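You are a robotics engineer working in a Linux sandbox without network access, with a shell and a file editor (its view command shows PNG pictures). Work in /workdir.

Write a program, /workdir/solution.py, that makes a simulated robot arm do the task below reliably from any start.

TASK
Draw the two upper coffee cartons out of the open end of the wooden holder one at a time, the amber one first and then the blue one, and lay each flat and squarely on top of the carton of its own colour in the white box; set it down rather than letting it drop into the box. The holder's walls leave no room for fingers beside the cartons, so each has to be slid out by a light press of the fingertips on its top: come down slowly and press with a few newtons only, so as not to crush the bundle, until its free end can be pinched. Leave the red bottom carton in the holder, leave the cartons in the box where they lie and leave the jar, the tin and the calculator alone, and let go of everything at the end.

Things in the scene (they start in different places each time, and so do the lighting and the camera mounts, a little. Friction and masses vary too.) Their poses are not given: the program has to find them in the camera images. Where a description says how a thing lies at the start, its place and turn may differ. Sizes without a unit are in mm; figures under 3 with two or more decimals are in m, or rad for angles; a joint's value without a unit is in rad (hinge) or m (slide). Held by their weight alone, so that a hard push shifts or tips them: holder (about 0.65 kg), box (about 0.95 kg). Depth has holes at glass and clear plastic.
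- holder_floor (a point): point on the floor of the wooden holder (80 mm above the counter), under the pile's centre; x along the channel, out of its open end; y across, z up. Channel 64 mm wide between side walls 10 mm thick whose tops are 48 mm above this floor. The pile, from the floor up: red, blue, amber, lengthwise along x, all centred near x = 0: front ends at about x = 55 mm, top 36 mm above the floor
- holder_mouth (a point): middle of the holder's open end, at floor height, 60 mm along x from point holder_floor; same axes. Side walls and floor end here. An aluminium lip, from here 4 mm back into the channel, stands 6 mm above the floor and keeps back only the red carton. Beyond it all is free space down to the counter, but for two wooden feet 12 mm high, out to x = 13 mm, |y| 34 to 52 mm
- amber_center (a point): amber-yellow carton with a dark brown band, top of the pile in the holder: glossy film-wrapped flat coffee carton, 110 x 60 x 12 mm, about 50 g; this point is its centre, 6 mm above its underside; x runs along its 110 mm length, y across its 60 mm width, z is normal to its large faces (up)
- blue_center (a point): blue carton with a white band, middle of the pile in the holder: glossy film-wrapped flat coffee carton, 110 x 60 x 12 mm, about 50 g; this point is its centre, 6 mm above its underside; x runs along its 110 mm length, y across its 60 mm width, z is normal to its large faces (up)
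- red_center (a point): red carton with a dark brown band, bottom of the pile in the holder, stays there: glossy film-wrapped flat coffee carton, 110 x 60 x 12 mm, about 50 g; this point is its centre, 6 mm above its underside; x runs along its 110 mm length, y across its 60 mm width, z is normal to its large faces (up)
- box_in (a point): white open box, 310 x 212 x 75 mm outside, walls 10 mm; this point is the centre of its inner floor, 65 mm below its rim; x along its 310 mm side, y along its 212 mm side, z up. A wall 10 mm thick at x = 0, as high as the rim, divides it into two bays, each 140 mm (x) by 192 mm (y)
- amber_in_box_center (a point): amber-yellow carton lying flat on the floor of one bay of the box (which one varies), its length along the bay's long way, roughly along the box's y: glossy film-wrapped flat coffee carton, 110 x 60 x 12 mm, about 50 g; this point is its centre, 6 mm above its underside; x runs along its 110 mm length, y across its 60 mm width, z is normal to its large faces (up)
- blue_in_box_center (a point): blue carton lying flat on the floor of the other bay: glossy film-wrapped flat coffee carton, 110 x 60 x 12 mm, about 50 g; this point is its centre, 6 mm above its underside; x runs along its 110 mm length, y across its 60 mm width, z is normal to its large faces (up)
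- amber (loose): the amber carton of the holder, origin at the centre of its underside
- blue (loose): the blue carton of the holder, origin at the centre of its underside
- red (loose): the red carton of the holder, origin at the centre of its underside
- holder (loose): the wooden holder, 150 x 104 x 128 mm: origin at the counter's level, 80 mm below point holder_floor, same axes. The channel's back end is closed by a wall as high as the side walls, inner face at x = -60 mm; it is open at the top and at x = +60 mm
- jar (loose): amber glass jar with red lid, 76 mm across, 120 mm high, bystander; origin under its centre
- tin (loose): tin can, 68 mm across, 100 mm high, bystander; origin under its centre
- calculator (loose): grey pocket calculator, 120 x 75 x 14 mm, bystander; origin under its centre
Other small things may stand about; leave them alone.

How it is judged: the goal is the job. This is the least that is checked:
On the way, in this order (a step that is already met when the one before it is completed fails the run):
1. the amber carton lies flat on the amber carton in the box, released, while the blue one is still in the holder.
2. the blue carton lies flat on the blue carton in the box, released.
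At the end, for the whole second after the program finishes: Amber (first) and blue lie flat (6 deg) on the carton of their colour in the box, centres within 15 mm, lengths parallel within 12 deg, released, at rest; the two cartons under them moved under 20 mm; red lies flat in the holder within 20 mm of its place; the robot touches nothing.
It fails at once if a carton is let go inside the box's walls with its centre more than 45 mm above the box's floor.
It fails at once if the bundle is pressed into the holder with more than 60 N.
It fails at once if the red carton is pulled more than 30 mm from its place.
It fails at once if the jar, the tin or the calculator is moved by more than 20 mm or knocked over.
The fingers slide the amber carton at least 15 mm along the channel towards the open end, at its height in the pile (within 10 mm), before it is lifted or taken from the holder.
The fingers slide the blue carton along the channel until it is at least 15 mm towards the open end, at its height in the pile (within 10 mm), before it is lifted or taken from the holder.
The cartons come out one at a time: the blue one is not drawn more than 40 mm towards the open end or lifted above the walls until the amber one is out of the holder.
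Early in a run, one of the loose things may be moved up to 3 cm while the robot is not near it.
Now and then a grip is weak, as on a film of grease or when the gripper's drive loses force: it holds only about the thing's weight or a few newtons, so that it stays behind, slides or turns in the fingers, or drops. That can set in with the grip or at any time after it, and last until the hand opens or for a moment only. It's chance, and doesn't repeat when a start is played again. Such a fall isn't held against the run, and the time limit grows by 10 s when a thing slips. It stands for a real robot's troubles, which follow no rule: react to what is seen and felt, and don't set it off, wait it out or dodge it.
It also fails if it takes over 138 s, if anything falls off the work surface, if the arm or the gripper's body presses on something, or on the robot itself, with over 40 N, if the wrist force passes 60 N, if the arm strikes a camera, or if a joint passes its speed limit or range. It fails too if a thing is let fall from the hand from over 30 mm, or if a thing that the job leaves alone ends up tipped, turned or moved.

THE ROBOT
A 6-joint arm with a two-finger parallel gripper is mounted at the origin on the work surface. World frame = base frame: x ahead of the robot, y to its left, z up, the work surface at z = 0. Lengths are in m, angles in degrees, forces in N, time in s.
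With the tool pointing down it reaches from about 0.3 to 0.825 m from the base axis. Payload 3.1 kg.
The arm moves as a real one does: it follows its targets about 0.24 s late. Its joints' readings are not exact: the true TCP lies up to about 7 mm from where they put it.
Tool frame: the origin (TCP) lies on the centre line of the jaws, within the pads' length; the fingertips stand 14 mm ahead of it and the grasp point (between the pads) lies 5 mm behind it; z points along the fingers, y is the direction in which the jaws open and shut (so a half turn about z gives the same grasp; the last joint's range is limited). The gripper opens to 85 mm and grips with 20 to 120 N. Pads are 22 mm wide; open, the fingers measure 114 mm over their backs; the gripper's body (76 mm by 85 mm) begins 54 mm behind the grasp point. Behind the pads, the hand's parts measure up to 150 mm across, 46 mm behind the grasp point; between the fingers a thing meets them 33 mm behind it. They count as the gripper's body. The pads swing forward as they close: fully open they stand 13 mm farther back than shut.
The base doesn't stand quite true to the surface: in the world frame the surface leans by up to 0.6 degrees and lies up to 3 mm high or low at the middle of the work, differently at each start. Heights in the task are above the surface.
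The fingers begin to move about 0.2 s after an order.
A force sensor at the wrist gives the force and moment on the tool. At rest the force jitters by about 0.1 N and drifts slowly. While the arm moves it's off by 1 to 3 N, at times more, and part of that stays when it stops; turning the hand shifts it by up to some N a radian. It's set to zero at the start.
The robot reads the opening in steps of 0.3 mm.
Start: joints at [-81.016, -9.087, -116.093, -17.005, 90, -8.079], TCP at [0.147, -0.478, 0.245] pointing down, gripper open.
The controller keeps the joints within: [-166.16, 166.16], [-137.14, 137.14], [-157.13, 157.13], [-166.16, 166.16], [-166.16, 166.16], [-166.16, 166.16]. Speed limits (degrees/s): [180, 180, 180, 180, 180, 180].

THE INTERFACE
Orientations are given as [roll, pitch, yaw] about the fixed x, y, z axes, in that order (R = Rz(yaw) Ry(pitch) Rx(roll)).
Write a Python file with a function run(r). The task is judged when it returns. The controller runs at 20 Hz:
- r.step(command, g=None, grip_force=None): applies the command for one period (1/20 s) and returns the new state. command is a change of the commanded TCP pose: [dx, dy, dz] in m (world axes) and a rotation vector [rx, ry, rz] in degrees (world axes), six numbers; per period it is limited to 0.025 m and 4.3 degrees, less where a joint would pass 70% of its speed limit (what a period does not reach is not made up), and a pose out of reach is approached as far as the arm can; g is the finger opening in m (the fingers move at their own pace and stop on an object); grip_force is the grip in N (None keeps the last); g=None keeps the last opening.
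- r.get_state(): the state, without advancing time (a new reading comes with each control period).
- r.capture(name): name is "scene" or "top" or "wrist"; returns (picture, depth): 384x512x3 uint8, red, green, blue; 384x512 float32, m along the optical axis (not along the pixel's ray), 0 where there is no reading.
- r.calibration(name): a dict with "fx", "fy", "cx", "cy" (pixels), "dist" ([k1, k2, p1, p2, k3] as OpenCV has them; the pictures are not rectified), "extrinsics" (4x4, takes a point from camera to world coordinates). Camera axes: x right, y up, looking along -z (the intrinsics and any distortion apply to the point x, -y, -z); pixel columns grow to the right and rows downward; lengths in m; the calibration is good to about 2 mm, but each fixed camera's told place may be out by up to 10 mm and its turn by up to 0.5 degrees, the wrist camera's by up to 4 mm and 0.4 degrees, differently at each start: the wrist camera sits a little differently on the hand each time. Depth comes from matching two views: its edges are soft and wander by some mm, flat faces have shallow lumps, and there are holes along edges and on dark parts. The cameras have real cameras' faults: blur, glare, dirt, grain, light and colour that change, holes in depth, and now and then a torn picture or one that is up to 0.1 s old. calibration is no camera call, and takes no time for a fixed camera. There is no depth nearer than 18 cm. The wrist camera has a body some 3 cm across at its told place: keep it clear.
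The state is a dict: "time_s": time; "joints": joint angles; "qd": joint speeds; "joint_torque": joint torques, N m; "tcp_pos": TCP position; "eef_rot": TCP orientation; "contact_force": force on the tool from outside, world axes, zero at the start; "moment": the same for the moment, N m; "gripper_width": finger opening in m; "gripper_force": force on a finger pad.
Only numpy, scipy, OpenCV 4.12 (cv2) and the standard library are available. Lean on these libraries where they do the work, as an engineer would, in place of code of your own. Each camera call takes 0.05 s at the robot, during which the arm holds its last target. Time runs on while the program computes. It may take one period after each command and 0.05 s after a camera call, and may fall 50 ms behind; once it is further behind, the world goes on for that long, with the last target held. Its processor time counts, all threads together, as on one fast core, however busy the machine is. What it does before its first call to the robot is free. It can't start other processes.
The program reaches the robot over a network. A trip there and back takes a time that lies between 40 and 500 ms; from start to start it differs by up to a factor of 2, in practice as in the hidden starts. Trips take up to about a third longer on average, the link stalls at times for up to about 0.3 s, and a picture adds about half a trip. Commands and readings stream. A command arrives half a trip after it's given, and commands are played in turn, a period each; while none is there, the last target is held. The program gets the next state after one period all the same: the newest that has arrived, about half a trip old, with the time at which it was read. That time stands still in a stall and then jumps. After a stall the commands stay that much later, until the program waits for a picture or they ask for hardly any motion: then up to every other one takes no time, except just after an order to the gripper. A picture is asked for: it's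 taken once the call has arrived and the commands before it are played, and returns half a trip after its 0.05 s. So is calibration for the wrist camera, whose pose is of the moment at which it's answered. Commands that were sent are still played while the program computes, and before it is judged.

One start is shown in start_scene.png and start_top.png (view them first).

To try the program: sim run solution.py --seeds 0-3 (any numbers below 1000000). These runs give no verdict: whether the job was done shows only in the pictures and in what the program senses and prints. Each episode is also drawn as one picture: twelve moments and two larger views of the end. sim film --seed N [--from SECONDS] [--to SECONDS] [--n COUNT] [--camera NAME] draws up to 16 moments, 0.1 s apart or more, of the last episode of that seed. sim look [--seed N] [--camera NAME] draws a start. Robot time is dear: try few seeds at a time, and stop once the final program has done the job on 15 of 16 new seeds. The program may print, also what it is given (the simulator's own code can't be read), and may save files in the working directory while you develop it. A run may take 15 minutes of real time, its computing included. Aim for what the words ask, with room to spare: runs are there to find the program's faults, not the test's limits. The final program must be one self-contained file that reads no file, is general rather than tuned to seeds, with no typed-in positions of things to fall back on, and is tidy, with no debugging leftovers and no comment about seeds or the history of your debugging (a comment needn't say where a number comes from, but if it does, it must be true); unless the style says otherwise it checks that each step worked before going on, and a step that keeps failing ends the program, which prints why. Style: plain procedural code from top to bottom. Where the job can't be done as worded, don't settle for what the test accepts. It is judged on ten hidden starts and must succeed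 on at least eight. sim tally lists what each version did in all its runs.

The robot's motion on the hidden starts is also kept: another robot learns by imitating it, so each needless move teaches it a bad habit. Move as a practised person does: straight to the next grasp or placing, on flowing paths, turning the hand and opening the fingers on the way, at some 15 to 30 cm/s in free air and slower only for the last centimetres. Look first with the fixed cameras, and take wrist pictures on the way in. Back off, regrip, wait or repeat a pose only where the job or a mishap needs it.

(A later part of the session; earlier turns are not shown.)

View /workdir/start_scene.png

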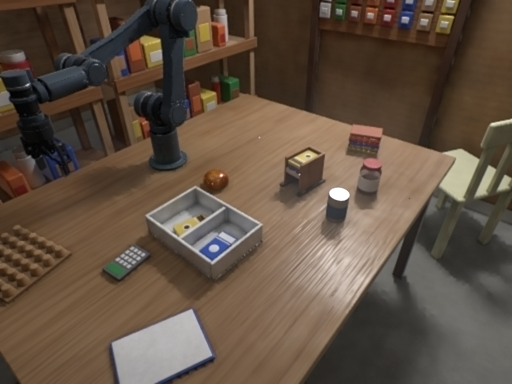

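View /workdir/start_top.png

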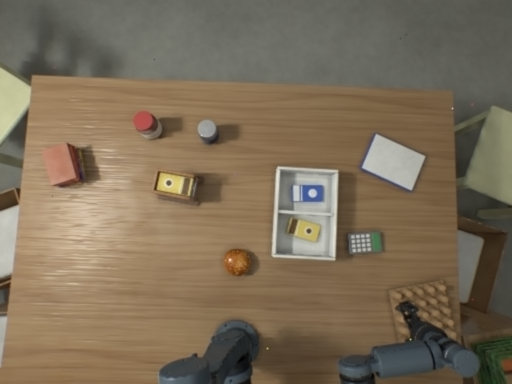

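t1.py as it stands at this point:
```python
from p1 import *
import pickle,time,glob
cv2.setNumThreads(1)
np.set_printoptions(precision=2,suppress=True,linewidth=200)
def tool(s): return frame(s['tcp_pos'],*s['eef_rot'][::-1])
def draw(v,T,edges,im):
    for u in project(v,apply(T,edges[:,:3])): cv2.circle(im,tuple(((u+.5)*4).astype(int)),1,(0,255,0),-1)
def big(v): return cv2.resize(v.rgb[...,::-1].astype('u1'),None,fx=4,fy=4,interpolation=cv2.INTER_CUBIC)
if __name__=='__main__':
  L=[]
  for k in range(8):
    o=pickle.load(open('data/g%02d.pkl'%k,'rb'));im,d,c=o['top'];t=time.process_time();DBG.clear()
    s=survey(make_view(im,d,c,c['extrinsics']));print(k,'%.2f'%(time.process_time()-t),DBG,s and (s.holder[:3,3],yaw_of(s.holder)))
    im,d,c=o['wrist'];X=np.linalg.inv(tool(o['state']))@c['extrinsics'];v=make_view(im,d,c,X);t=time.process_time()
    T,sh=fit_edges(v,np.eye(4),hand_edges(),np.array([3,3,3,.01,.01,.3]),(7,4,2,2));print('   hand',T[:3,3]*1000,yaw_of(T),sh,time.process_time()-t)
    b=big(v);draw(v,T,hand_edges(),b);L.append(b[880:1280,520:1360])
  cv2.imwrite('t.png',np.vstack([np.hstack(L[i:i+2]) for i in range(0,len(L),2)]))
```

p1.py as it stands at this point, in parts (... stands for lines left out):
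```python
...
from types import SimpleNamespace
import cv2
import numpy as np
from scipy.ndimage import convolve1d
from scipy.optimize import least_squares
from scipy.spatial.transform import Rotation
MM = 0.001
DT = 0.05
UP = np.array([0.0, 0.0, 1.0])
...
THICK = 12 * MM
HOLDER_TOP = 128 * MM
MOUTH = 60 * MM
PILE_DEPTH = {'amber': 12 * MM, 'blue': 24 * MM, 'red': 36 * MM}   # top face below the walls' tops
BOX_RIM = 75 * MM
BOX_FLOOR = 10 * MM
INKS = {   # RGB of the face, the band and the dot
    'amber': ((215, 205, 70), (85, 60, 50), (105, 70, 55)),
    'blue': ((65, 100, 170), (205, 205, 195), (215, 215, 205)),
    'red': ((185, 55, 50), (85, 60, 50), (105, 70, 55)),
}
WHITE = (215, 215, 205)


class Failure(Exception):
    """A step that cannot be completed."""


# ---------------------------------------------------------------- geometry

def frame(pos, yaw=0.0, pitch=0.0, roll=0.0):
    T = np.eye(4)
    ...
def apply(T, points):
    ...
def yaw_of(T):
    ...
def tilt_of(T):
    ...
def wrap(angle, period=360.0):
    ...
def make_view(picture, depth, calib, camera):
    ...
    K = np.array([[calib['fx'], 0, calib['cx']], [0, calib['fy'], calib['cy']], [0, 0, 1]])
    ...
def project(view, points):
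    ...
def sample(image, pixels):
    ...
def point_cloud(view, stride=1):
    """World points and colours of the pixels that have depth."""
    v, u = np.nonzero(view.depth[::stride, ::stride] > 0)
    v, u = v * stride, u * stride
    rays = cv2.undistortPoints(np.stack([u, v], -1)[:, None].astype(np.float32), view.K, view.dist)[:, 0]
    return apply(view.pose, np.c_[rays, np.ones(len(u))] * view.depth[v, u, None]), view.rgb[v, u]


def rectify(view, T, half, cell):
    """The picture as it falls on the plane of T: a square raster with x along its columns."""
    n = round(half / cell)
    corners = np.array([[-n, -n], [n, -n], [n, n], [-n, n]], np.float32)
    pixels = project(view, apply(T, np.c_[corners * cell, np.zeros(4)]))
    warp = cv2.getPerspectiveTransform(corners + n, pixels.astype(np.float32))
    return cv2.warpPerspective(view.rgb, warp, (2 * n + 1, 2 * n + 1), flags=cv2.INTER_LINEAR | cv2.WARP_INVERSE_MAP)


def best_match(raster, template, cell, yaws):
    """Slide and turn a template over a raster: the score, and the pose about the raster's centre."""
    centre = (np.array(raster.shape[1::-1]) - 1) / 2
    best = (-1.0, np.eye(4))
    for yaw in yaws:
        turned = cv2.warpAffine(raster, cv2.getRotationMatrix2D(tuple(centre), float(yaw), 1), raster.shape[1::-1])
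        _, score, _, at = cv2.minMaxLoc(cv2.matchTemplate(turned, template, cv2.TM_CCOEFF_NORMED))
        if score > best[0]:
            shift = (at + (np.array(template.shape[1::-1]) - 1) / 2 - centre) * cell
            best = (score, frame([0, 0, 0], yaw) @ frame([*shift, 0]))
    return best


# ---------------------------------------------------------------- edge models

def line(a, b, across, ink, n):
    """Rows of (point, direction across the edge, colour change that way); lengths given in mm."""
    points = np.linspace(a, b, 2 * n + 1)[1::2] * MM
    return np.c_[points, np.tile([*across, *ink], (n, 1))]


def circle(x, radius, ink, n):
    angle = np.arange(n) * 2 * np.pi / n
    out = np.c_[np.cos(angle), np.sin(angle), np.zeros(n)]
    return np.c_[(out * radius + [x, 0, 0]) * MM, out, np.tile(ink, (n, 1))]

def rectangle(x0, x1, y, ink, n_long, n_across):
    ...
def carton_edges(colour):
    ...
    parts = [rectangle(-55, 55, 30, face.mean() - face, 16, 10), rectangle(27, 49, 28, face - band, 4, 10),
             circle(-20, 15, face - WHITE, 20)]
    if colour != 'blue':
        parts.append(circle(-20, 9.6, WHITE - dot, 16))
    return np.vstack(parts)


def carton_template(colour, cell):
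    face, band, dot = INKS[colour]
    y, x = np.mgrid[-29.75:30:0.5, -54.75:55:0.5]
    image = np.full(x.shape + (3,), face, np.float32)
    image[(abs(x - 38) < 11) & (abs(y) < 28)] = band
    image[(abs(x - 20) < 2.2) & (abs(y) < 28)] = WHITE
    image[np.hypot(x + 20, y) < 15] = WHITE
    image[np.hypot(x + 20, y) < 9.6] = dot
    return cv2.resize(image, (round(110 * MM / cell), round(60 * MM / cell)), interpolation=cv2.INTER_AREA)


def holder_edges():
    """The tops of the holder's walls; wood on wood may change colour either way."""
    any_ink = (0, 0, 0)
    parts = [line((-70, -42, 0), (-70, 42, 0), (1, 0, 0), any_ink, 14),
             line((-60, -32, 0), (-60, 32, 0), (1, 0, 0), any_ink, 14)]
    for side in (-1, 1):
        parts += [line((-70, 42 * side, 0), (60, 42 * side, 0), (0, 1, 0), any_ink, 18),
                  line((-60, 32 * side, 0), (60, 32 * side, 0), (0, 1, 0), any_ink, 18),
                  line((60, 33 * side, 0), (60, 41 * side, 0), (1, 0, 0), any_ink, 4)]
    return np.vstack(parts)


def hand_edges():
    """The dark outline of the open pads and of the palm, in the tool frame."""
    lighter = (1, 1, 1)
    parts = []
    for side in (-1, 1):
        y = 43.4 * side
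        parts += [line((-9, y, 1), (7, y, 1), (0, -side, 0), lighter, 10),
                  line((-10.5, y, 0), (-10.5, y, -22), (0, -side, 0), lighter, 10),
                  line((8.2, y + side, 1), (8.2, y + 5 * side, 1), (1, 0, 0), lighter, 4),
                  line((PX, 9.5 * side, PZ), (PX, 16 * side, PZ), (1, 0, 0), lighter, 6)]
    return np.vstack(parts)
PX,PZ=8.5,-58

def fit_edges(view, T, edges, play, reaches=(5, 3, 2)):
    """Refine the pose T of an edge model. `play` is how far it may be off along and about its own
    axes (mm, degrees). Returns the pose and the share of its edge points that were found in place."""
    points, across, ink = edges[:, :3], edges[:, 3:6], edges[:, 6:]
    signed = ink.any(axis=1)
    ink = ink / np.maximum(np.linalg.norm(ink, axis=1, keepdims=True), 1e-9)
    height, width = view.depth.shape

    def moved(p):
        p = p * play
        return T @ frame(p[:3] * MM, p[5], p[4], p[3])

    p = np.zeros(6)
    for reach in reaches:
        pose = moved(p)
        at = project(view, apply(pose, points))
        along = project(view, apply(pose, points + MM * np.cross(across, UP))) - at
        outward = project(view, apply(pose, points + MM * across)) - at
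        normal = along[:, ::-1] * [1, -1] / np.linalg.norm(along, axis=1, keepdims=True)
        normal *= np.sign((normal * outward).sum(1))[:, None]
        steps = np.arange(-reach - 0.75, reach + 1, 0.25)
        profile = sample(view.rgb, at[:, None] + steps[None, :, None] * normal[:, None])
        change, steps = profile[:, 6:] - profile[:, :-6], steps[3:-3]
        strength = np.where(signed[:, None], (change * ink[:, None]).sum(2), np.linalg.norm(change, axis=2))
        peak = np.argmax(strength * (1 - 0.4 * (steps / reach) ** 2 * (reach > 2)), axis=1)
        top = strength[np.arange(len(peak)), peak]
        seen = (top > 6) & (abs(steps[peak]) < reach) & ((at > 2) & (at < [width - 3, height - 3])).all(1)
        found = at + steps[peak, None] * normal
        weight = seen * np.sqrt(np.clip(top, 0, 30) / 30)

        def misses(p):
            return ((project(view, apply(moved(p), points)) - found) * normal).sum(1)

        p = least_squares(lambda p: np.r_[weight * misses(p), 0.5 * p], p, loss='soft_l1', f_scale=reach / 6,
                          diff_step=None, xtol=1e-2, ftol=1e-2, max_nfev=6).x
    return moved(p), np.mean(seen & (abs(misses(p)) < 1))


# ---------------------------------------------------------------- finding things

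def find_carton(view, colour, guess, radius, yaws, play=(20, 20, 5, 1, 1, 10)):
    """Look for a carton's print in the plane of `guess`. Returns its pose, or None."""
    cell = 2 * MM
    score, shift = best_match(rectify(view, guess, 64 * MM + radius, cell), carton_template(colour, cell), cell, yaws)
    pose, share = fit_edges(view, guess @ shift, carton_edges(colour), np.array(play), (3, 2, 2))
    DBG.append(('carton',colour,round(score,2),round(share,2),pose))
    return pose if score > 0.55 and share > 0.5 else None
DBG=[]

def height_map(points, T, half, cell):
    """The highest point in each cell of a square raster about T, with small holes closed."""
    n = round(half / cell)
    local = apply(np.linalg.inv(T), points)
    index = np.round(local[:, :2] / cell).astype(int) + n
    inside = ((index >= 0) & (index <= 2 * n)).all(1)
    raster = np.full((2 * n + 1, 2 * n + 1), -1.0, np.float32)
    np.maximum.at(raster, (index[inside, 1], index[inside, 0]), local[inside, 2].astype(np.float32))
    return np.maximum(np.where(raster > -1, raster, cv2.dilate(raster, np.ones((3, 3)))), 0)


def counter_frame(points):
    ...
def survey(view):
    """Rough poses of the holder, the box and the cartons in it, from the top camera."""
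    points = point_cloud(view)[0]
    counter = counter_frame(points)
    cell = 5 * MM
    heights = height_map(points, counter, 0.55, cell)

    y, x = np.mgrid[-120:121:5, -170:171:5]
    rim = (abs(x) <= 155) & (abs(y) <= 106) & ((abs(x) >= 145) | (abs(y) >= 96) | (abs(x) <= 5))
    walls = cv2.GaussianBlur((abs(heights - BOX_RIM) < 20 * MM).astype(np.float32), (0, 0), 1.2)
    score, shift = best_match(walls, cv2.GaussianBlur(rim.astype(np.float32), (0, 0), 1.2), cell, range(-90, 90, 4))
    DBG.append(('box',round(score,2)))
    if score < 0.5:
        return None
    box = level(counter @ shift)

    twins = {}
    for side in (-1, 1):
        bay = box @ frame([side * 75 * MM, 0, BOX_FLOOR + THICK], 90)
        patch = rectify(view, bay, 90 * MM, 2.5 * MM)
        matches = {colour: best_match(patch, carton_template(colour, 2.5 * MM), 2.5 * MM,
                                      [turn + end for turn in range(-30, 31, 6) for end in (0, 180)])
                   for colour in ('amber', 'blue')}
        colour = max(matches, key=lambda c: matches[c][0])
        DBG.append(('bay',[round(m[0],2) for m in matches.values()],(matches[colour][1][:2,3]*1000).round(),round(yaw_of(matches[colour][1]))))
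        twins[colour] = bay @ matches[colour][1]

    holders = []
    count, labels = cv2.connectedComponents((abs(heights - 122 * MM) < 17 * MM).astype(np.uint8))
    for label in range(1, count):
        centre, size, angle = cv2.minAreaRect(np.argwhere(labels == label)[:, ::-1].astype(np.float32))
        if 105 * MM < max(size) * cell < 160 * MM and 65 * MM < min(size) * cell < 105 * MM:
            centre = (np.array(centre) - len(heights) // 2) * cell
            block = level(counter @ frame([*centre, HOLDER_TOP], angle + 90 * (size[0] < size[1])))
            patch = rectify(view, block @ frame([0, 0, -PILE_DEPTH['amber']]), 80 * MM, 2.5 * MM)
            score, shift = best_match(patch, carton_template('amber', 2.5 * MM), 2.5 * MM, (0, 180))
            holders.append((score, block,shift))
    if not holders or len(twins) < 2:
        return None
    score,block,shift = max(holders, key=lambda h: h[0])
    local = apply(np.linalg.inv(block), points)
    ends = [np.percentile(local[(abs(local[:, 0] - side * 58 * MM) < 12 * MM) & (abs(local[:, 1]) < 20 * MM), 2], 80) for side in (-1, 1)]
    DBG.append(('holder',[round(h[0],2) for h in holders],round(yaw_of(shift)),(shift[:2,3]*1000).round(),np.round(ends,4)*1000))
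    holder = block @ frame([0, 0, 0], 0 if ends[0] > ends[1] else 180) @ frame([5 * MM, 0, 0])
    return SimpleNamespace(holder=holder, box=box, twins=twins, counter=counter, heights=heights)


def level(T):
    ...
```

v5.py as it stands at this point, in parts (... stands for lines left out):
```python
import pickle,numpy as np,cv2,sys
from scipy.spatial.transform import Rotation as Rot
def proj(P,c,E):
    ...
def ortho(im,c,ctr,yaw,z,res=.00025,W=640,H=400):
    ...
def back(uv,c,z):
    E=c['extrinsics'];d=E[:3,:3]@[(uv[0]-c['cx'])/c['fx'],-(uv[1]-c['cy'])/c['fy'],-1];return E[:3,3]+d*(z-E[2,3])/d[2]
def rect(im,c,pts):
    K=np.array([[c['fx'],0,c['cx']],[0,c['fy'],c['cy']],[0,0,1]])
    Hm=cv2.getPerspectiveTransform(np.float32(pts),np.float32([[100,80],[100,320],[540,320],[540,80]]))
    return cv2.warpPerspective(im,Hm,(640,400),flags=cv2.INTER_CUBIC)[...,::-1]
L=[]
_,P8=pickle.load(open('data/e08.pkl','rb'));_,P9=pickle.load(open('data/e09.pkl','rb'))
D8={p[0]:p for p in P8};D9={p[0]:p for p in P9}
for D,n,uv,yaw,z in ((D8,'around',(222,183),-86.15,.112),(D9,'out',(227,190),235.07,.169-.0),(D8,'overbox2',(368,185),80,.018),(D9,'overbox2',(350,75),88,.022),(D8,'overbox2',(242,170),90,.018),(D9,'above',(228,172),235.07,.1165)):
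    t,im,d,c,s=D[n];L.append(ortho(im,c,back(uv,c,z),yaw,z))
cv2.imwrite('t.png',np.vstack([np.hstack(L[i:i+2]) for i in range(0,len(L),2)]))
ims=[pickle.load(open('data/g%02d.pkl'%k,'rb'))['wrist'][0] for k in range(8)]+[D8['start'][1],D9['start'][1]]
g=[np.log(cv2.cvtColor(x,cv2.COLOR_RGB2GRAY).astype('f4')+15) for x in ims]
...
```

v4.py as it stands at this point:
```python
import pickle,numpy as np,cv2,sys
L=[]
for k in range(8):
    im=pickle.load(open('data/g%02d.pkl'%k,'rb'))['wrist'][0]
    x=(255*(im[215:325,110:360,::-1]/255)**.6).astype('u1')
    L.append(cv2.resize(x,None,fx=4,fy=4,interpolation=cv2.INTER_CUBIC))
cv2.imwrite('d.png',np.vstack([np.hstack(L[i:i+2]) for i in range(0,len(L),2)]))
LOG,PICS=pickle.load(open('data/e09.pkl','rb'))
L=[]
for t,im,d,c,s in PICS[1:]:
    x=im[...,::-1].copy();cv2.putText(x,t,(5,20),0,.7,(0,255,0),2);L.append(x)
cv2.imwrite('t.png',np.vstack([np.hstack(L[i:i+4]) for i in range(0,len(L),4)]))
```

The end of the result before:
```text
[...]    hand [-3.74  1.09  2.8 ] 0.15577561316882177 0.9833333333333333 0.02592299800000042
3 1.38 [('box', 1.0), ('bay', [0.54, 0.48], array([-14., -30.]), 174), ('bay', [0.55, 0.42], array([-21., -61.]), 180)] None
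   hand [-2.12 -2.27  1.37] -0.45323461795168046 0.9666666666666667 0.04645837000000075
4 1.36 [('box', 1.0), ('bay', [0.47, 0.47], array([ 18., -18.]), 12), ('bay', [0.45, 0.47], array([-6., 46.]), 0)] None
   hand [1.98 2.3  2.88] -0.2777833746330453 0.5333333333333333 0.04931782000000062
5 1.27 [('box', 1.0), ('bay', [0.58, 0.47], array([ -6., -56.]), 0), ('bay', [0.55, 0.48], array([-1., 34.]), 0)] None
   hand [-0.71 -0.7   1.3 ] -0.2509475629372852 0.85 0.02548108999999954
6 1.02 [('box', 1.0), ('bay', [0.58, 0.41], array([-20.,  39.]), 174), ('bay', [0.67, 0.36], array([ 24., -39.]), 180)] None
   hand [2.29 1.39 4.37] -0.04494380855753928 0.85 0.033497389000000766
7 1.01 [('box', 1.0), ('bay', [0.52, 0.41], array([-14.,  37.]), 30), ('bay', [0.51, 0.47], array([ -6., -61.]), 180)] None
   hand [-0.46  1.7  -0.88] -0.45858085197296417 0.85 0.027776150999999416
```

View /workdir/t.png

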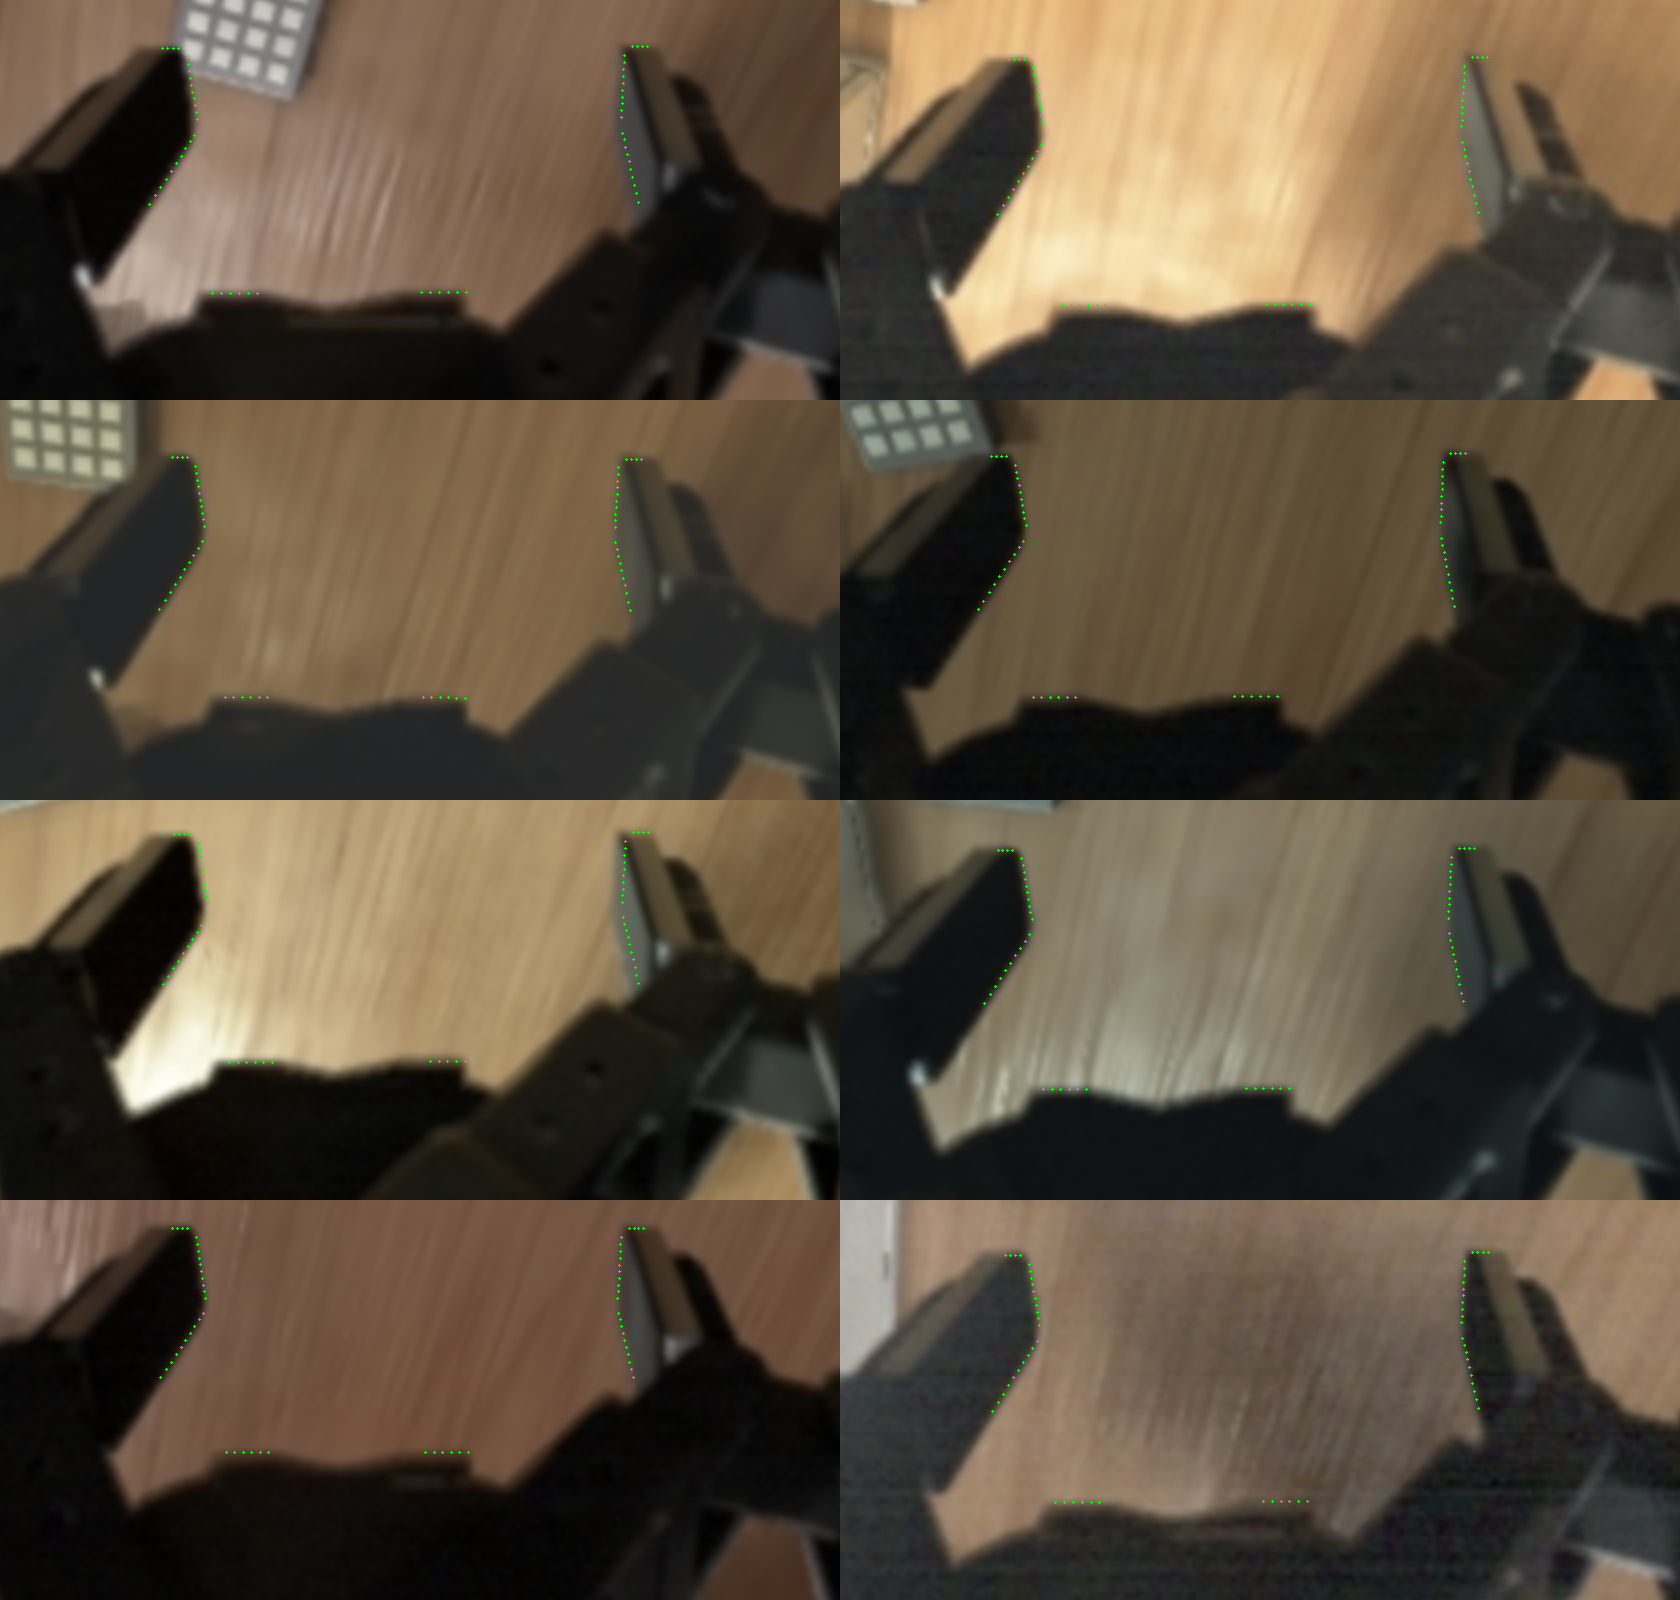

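```bash
cd /workdir; python3 - <<'E'
s=open('p1.py').read()
s=s.replace("""    walls = cv2.GaussianBlur((abs(heights - BOX_RIM) < 20 * MM).astype(np.float32), (0, 0), 1.2)
    score, shift = best_match(walls, cv2.GaussianBlur(rim.astype(np.float32), (0, 0), 1.2), cell, range(-90, 90, 4))
""","""    walls = cv2.GaussianBlur((abs(heights - BOX_RIM) < 20 * MM).astype(np.float32), (0, 0), 1.2)
    rim = cv2.GaussianBlur(rim.astype(np.float32), (0, 0), 1.2)
    rim = (rim - rim.mean()) / (rim.var() * rim.size)
    score, shift = best_match(walls, rim, cell, range(-90, 90, 4), cv2.TM_CCORR)
""")
s=s.replace("def best_match(raster, template, cell, yaws):","def best_match(raster, template, cell, yaws, method=cv2.TM_CCOEFF_NORMED):").replace("template, cv2.TM_CCOEFF_NORMED))","template, method))")
s=s.replace("turned = cv2.warpAffine(raster, cv2.getRotationMatrix2D(tuple(centre), float(yaw), 1), raster.shape[1::-1])","""turn = cv2.getRotationMatrix2D(tuple(centre), float(yaw), 1)
        turned = cv2.warpAffine(raster, turn, raster.shape[1::-1], borderMode=cv2.BORDER_REPLICATE)""")
a=s.index('def hand_edges');b=s.index('def fit_edges')
s=s[:a]+'''def hand_edges():
    """The dark outline of the open pads and of the palm against the wooden counter, in the tool frame."""
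    wood = (1, 0.2, -0.6)
    parts = []
    for side in (-1, 1):
        y = 43.2 * side
        parts += [line((-9, y, 1), (7, y, 1), (0, -side, 0), wood, 10),
                  line((-10.2, y, 0), (-10.2, y, -22), (0, -side, 0), wood, 10),
                  line((8.5, y + side, 1), (8.5, y + 5 * side, 1), (1, 0, 0), wood, 4),
                  line((8.5, 9 * side, -58), (8.5, 15 * side, -58), (1, 0, 0), wood, 6),
                  line((7.8, 16 * side, -58), (5.5, 16 * side, -58), (0, side, 0), wood, 3)]
    return np.vstack(parts)


'''+s[b:]
s=s.replace("""loss='soft_l1', f_scale=reach / 6,
                          diff_step=None, xtol=1e-2, ftol=1e-2, max_nfev=6).x""","""loss='soft_l1', f_scale=reach / 6,
                          x_scale=10.0, ftol=3e-3, max_nfev=10).x""")
s=s.replace("points = point_cloud(view)[0]\n    counter","points = point_cloud(view)[0]\n    points = points[points[:, 2] > -0.05]\n    counter")
open('p1.py','w').write(s)
E
python3 t1.py | sed 's/np.float64//g'; python3 -m cProfile -s tottime t1.py | grep -A14 tottime
```

```text
0 1.44 [('box', 0.93), ('bay', [0.5, 0.77], array([-32.,   3.]), -174), ('bay', [0.8, 0.43], array([1., 1.]), 0), ('holder', [0.72], 180, array([-11.,   1.]), array([-11.4,  -5. ]))] (array([0.41, 0.27, 0.13]), (-79.69737546440705))
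   hand [-0.13  0.66  0.14] -0.28472982677092057 0.8939393939393939 0.23771869799999967
1 1.48 [('box', 0.9), ('bay', [0.82, 0.45], array([-4.,  4.]), 0), ('bay', [0.5, 0.79], array([-1., -1.]), 0), ('holder', [0.77], 180, array([-11.,  -1.]), array([-11.8,  -5.6]))] (array([0.5 , 0.22, 0.14]), (-126.87059678022234))
   hand [-2.25  1.86  0.01] -0.5002549012143488 0.8939393939393939 0.19312578599999952
2 1.39 [('box', 0.91), ('bay', [0.81, 0.44], array([1., 1.]), 0), ('bay', [0.49, 0.77], array([11.,  4.]), 0), ('holder', [0.78], 180, array([-9., -1.]), array([-10.7,  -6.7]))] (array([0.54, 0.13, 0.14]), (-134.99957828252968))
   hand [-3.49  1.05  2.35] 0.14585100655256267 0.8636363636363636 0.21063026299999965
3 1.44 [('box', 0.94), ('bay', [0.78, 0.51], array([-4., -1.]), 0), ('bay', [0.39, 0.82], array([ 4., -4.]), 0), ('holder', [0.68], 180, array([-9.,  4.]), array([-11.1,  -5.1]))] (array([0.55, 0.31, 0.12]), (-85.60410671682055))
   hand [-2.05 -2.21  1.14] -0.3814923781530999 0.8636363636363636 0.19202314500000028
4 1.51 [('box', 0.88), ('bay', [0.52, 0.75], array([-34.,  -2.]), -174), ('bay', [0.82, 0.44], array([1., 4.]), 0), ('holder', [0.72], 180, array([-6.,  4.]), array([-14.7,  -6.6]))] (array([0.64, 0.1 , 0.12]), (-97.59421409890047))
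   hand [0.39 0.61 4.62] -0.34194483811043896 0.8787878787878788 0.1946991390000008
5 1.43 [('box', 0.91), ('bay', [0.82, 0.44], array([-6.,  4.]), -6), ('bay', [0.46, 0.79], array([1., 6.]), 6), ('holder', [0.78], 180, array([-9.,  1.]), array([-14.2,  -4.2]))] (array([0.46, 0.24, 0.13]), (-97.12111129668621))
   hand [-0.56 -0.67  1.07] -0.3564672191061054 0.8484848484848485 0.19172907799999983
6 1.61 [('box', 0.87), ('bay', [0.44, 0.88], array([-6., -2.]), 6), ('bay', [0.82, 0.39], array([ 9., -1.]), 0), ('holder', [0.77], 180, array([-9., -1.]), array([-13.7,  -6.5]))] (array([0.58, 0.17, 0.12]), (-127.87572165257727))
   hand [2.48 1.36 3.91] -0.02691567927634462 0.8939393939393939 0.3194700180000005
7 1.44 [('box', 0.94), ('bay', [0.81, 0.41], array([9., 1.]), 0), ('bay', [0.47, 0.78], array([9., 1.]), 0), ('holder', [0.71], 180, array([-9.,  1.]), array([-12.2,  -4.9]))] (array([0.58, 0.15, 0.13]), (-89.9987465288495))
   hand [-0.36  1.8  -1.28] -0.25203789522778297 0.7727272727272727 0.1408054879999998
   ncalls  tottime  percall  cumtime  percall filename:lineno(function)
     1080    4.814    0.004    4.814    0.004 {matchTemplate}
     1080    0.228    0.000    0.228    0.000 {warpAffine}
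     2014    0.193    0.000    0.194    0.000 p1.py:47(apply)
       48    0.166    0.003    0.166    0.003 {resize}
        8    0.153    0.019    0.153    0.019 {undistortPoints}
      995    0.139    0.000    0.139    0.000 {projectPoints}
        1    0.129    0.129    0.129    0.129 {imwrite}
        8    0.111    0.014    0.498    0.062 p1.py:82(point_cloud)
     1059    0.110    0.000    0.129    0.000 _index_tricks_impl.py:344(__getitem__)
     1527    0.090    0.000    0.127    0.000 p1.py:40(frame)
      505    0.084    0.000    0.084    0.000 {built-in method marshal.loads}
    91/88    0.070    0.001    0.075    0.001 {built-in method _imp.create_dynamic}
       48    0.058    0.001    5.222    0.109 p1.py:99(best_match)
       40    0.058    0.001    0.084    0.002 p1.py:144(carton_template)
```

```bash
cd /workdir; python3 - <<'E'
s=open('p1.py').read()
a=s.index('def rectify');b=s.index('# ---------------------------------------------------------------- edge models')
s=s[:a]+'''def rectify(view, T, half, cell):
    """The picture as it falls on the plane of T: a square raster with x along its columns."""
    n = round(half / cell)
    corners = np.array([[-n, -n], [n, -n], [n, n], [-n, n]], np.float32)
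    pixels = project(view, apply(T, np.c_[corners * cell, np.zeros(4)]))
    warp = cv2.getPerspectiveTransform(corners + n, pixels.astype(np.float32))
    return cv2.warpPerspective(view.rgb, warp, (2 * n + 1, 2 * n + 1), flags=cv2.INTER_LINEAR | cv2.WARP_INVERSE_MAP)


def tint(rgb, colour):
    """How surely each pixel has a carton's colour, from 0 to 1."""
    r, g, b = rgb[..., 0], rgb[..., 1], rgb[..., 2]
    chroma = {'amber': g - b - abs(r - g), 'blue': np.minimum(b - g, (b - r) / 1.5), 'red': r - 2 * g + b}[colour]
    return np.clip((chroma / (r + g + b + 60) - 0.03) / 0.07, 0, 1)


def best_match(raster, template, cell, yaws):
    """Slide and turn a template over a raster: the score (1 for a full match) and the pose about its centre."""
    template = (template - template.mean()) / (template.var() * template.size)
    centre = (np.array(raster.shape[::-1]) - 1) / 2
    best = (-1.0, np.eye(4))
    for yaw in yaws:
        turned = cv2.warpAffine(raster, cv2.getRotationMatrix2D(tuple(centre), float(yaw), 1), raster.shape[::-1])
        _, score, _, at = cv2.minMaxLoc(cv2.matchTemplate(turned, template, cv2.TM_CCORR))
        if score > best[0]:
            best = (score, yaw, (at + (np.array(template.shape[::-1]) - 1) / 2 - centre) * cell)
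    return best[0], frame([0, 0, 0], best[1]) @ frame([*best[2], 0])


'''+s[b:]
s=s.replace("best = (-1.0, np.eye(4))","best = (-np.inf,)")
a=s.index('def carton_template');b=s.index('def holder_edges')
s=s[:a]+'''def carton_template():
    """Where a carton's face shows its own colour, with a margin round it."""
    y, x = np.mgrid[-35.5:36, -60.5:61]
    print_ = ((abs(x - 38) < 11) | (abs(x - 20) < 2)) & (abs(y) < 28) | (np.hypot(x + 20, y) < 15)
    face = (abs(x) < 55) & (abs(y) < 30) & ~print_
    return cv2.resize(face.astype(np.float32), None, fx=MM / CELL, fy=MM / CELL, interpolation=cv2.INTER_AREA)


'''+s[b:]
s=s.replace("WHITE = (215, 215, 205)\n","WHITE = (215, 215, 205)\nCELL = 2 * MM   # raster for matching a carton's print\n")
a=s.index('def find_carton');b=s.index('def height_map')
s=s[:a]+'''def match_carton(view, colour, guess, radius, yaws):
    """The best match of a carton's print in the plane of `guess`: its score and pose."""
    score, shift = best_match(tint(rectify(view, guess, 66 * MM + radius, CELL), colour), CARTON_TEMPLATE, CELL, yaws)
    return score, guess @ shift


def find_carton(view, colour, guess, radius, yaws, play=(20, 20, 5, 1, 1, 10)):
    """A carton's exact pose near `guess`, or None."""
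    score, pose = match_carton(view, colour, guess, radius, yaws)
    pose, share = fit_edges(view, pose, CARTON_EDGES[colour], play, (4, 2))
    DBG.append(('carton',colour,round(score,2),round(share,2),pose))
    return pose if score > 0.4 and share > 0.5 else None
DBG=[]

'''+s[b:]
s=s.replace("def fit_edges","""CARTON_TEMPLATE = carton_template()
CARTON_EDGES = {colour: carton_edges(colour) for colour in INKS}
HOLDER_EDGES = holder_edges()
HAND_EDGES = hand_edges()


def fit_edges""")
a=s.index('        patch = rectify(view, bay');b=s.index("        colour = max(matches")
s=s[:a]+'''        turns = [turn + end for turn in range(-24, 25, 6) for end in (0, 180)]
        matches = {colour: match_carton(view, colour, bay, 36 * MM, turns) for colour in ('amber', 'blue')}
'''+s[b:]
s=s.replace("(matches[colour][1][:2,3]*1000).round(),round(yaw_of(matches[colour][1]))","((np.linalg.inv(bay)@matches[colour][1])[:2,3]*1000).round(),round(yaw_of(np.linalg.inv(bay)@matches[colour][1]))").replace("twins[colour] = bay @ matches","twins[colour] = matches")
a=s.index("            patch = rectify(view, block");b=s.index("    if not holders")
s=s[:a]+'''            score, amber = match_carton(view, 'amber', block @ frame([0, 0, -PILE_DEPTH['amber']]), 16 * MM, (0, 180))
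            holders.append((score, block, np.linalg.inv(block) @ amber))
'''+s[b:]
s=s.replace("0 if ends[0] > ends[1] else 180","0 if ends[0] - ends[1] + shift[0, 3] / 2 > 0 else 180")
s=s.replace("point_cloud(view)[0]\n    points = points[points[:, 2] > -0.05]","point_cloud(view)[0]\n    points = points[(points[:, 2] > -0.05) & (points[:, 2] < 0.25)]")
s=s.replace("""    rim = (rim - rim.mean()) / (rim.var() * rim.size)
""","").replace(", cv2.TM_CCORR)\n    DBG",")\n    DBG")
# derivative-based edge fit
a=s.index("    def moved(p):");b=s.index("# ---------------------------------------------------------------- finding things")
s=s[:a]+'''    play = np.array(play, float)

    def moved(p):
        return T @ frame(p[:3] * play[:3] * MM, *(p * play)[:2:-1])

    p = np.zeros(6)
    for reach in reaches:
        pose = moved(p)
        at, along, outward = project(view, apply(pose, points + MM * np.array([0 * across, np.cross(across, UP), across])))
        normal = (along - at)[:, ::-1] * [1, -1] / np.linalg.norm(along - at, axis=1, keepdims=True)
        normal *= np.sign((normal * (outward - at)).sum(1))[:, None]
        steps = np.arange(-reach - 0.75, reach + 1, 0.25)
        profile = sample(view.rgb, at[:, None] + steps[None, :, None] * normal[:, None])
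        change, steps = profile[:, 6:] - profile[:, :-6], steps[3:-3]
        strength = np.where(signed[:, None], (change * ink[:, None]).sum(2), np.linalg.norm(change, axis=2))
        peak = np.argmax(strength * (1 - 0.4 * (steps / max(reach, 4)) ** 2), axis=1)
        top, offset = strength[np.arange(len(peak)), peak], steps[peak]
        seen = (top > 5) & (abs(offset) < reach) & ((at > 2) & (at < [width - 3, height - 3])).all(1)
        weight = seen * np.sqrt(np.clip(top, 0, 25) / 25)
        nudged = np.array([apply(moved(p + 0.01 * axis), points) for axis in np.eye(6)])
        slope = ((project(view, nudged) - at) * normal).sum(2).T / 0.01
        design = np.vstack([weight[:, None] * slope, 0.5 * np.eye(6)])
        wanted = np.r_[weight * offset, -0.5 * p]
        step = least_squares(lambda d: design @ d - wanted, np.linalg.lstsq(design, wanted, rcond=None)[0],
                             lambda d: design.copy(), loss='soft_l1', f_scale=reach / 8, ftol=1e-2, max_nfev=6).x
        p = p + step
    return moved(p), np.mean(seen & (abs(slope @ step - offset) < 1))


'''+s[b:]
open('p1.py','w').write(s)
E
python3 t1.py | sed 's/np.float64//g'
cat > t2.py <<'E'
from t1 import *
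L=[]
for f in ('data/e08.pkl','data/e09.pkl'):
    LOG,P=pickle.load(open(f,'rb'));D={p[0]:p for p in P}
    _,im,d,c,s=D['top'];S=survey(make_view(im,d,c,c['extrinsics']))
    _,im,d,c,s=D['start'];X=np.linalg.inv(tool(s))@c['extrinsics']
    T,sh=fit_edges(make_view(im,d,c,X),np.eye(4),HAND_EDGES,[3,3,3,.01,.01,.3],(7,4,2));X=np.linalg.inv(T)@X;print(T[:3,3]*1000,sh)
    V={n:make_view(p[1],p[2],p[3],tool(p[4])@X) for n,p in D.items() if n!='top'}
    print('touch',D['press'][4]['tcp_pos'][2]-.014)
    def rep(n,T): print(n,T[:3,3]*1000,'%.1f %.1f'%(yaw_of(T),tilt_of(T)))
    def dz(v,T):
        p=apply(np.linalg.inv(T),point_cloud(v)[0]);m=(abs(p[:,0])<.045)&(abs(p[:,1])<.02);return np.median(p[m,2])*1000 if m.any() else None
    for n in ('box','overbox2'):
      b=big(V[n])
      for col in ('amber','blue'):
        t=time.process_time();T=find_carton(V[n],col,S.twins[col],.025,range(-8,9,4));print(n,col,DBG[-1][2:4],'%.3f'%(time.process_time()-t),dz(V[n],DBG[-1][4]));rep('  ',DBG[-1][4]);draw(V[n],DBG[-1][4],CARTON_EDGES[col],b)
      L.append(b[100:1000,600:1500])
    H=S.holder;rep('top',H)
    for n in ('h22','above','around'):
        b=big(V[n])
        g=H@frame([0 if n=='h22' else .035,0,-.012]);find_carton(V[n],'amber',g,.03,range(-6,7,3));C=DBG[-1][4];print(n,DBG[-1][2:4],dz(V[n],C));rep('  ',C)
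        if n=='h22':H=level(C)@frame([0,0,.012])
        H,sh=fit_edges(V[n],H,HOLDER_EDGES,[5,3,2,.3,.3,2],(4,3,2));rep(' H %.2f'%sh,H);rep(' rel',np.linalg.inv(H)@C)
        draw(V[n],C,CARTON_EDGES['amber'],b);draw(V[n],H,HOLDER_EDGES,b);L.append(b[100:1100,600:1500][50:950] if n!='h22' else b[400:1300,600:1500])
cv2.imwrite('t.png',cv2.resize(np.vstack([np.hstack(L[i:i+5]) for i in (0,5)]),None,fx=.55,fy=.55,interpolation=cv2.INTER_AREA))
E
python3 t2.py | sed 's/np.float64//g'
```

View /workdir/t.png

```text
0 0.61 [('box', 0.93), ('bay', [0.0, 0.69], array([8., 5.]), 0), ('bay', [0.55, 0.0], array([-36.,   3.]), 180), ('holder', [0.55], 180, array([-10.,   1.]), array([-11.4,  -5. ]))] (array([0.41, 0.27, 0.13]), (-79.69737546440705))
   hand [-0.07  0.67  0.09] -0.25903495260267817 0.9242424242424242 0.04857046899999995
1 0.77 [('box', 0.9), ('bay', [0.58, 0.0], array([-42.,   3.]), 180), ('bay', [0.0, 0.7], array([-2., -1.]), 0), ('holder', [0.52], 0, array([22., -1.]), array([-11.8,  -5.6]))] (array([0.5 , 0.23, 0.14]), (53.12940321977767))
   hand [-2.29  1.9   0.04] -0.47117046726280165 0.8939393939393939 0.047860041999999936
2 0.75 [('box', 0.91), ('bay', [0.53, 0.0], array([-34.,   1.]), -174), ('bay', [0.0, 0.7], array([12.,  3.]), 0), ('holder', [0.5], 180, array([-4., -1.]), array([-10.7,  -6.7]))] (array([0.54, 0.13, 0.14]), (-134.99957828252968))
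   hand [-3.47  1.04  2.3 ] 0.0735220639073948 0.8636363636363636 0.04809300900000002
3 0.67 [('box', 0.94), ('bay', [0.58, 0.0], array([-40.,  -3.]), 180), ('bay', [0.0, 0.64], array([ 4., -3.]), 0), ('holder', [0.46], 180, array([-2.,  1.]), array([-11.1,  -5.1]))] (array([0.55, 0.31, 0.12]), (-85.60410671682055))
   hand [-2.03 -2.21  1.13] -0.404634693799866 0.8939393939393939 0.048174420000000495
4 0.75 [('box', 0.88), ('bay', [0.0, 0.64], array([8., 1.]), 0), ('bay', [0.55, 0.0], array([-36.,   5.]), 180), ('holder', [0.55], 180, array([-4.,  1.]), array([-14.7,  -6.6]))] (array([0.64, 0.1 , 0.12]), (-97.59421409890047))
   hand [0.49 0.57 4.53] -0.40030650764614983 0.8484848484848485 0.03692322800000003
5 0.74 [('box', 0.91), ('bay', [0.56, 0.0], array([-42.,   5.]), 180), ('bay', [0.0, 0.7], array([-0.,  5.]), 0), ('holder', [0.54], 180, array([-4.,  1.]), array([-14.2,  -4.2]))] (array([0.46, 0.24, 0.13]), (-97.12111129668621))
   hand [-0.56 -0.66  1.08] -0.3157333850958137 0.8787878787878788 0.048199841999999826
6 0.75 [('box', 0.87), ('bay', [0.0, 0.59], array([-6.,  0.]), 6), ('bay', [0.58, 0.0], array([-28.,   2.]), 174), ('holder', [0.48], 180, array([-6., -1.]), array([-13.7,  -6.5]))] (array([0.58, 0.17, 0.12]), (-127.87572165257727))
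   hand [2.59 1.37 3.71] -0.037951923296885424 0.8939393939393939 0.03625158599999967
7 0.73 [('box', 0.94), ('bay', [0.39, 0.0], array([10.,  1.]), 0), ('bay', [0.0, 0.68], array([8., 1.]), 0), ('holder', [0.56], 180, array([-8.,  3.]), array([-12.2,  -4.9]))] (array([0.58, 0.15, 0.13]), (-89.9987465288495))
   hand [-0.35  1.8  -1.37] -0.12100774319235942 0.7878787878787878 0.04664374400000071
[-2.11 -2.22  1.25] 0.9393939393939394
touch 0.1116690854646732
box amber (0.64, (0.63)) 0.081 -7.996708701513647
   [ 540.41 -159.73   27.31] -92.0 1.1
box blue (0.8, (0.95)) 0.067 0.01527915581809626
   [ 691.74 -128.33   17.06] 81.8 0.6
overbox2 amber (0.65, (0.56)) 0.082 0.10455277801227347
   [ 537.1  -158.46   19.47] -95.1 1.8
overbox2 blue (0.81, (0.92)) 0.096 0.5912625751082392
   [ 691.71 -126.9    17.06] 81.7 1.0
top [545.44 312.66 122.18] -85.6 0.0
h22 (0.72, (0.61)) 1.0487893091389033
   [546.56 300.32 112.53] -84.9 0.4
 H 0.78 [547.52 298.16 123.69] -84.3 0.1
 rel [ -2.24  -0.73 -11.16] -0.7 0.4
above (0.76, (0.95)) 0.28731991038727367
   [547.85 262.45 113.23] -84.7 0.8
 H 0.59 [547.07 300.56 123.73] -84.3 0.2
 rel [ 38.    -3.01 -10.47] -0.4 0.8
around (0.8, (0.92)) None
   [547.83 262.8  113.65] -84.8 0.6
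 H 0.62 [546.81 300.83 124.68] -84.6 0.5
 rel [ 37.97  -2.51 -11.  ] -0.3 0.5
[-2.09  1.77 -0.04] 0.8939393939393939
touch 0.11649227898256596
box amber (0.67, (0.67)) 0.064 -6.764500130995461
   [ 419.26 -213.55   25.8 ] -91.9 7.2
box blue (0.7, (0.94)) 0.051 0.04241120498127762
   [ 571.77 -175.01   20.83] 91.6 1.0
overbox2 amber (0.23, (0.19)) 0.066 -30.551797711055485
   [ 421.79 -203.11   42.26] -85.2 2.5
overbox2 blue (0.75, (0.82)) 0.065 0.6258804013642393
   [ 571.99 -175.22   20.22] 91.7 1.1
top [503.66 232.02 137.84] 53.1 0.0
h22 (0.71, (0.66)) 5.407900953675285
   [508.67 251.61 112.24] 55.3 2.6
 H 0.51 [509.82 253.26 127.15] 54.7 0.2
 rel [ -2.02   0.04 -14.9 ] 0.6 2.6
above (0.24, (0.09)) None
   [512.84 256.91 109.37] 54.3 2.0
 H 0.44 [512.07 255.53 128.85] 54.9 0.4
 rel [  1.58   0.3  -19.48] -0.7 2.1
around (0.24, (0.15)) None
   [514.54 251.19 109.66] 48.0 2.0
 H 0.39 [512.17 255.68 129.55] 54.9 1.3
 rel [ -2.31  -4.06 -19.98] -7.0 2.1
```

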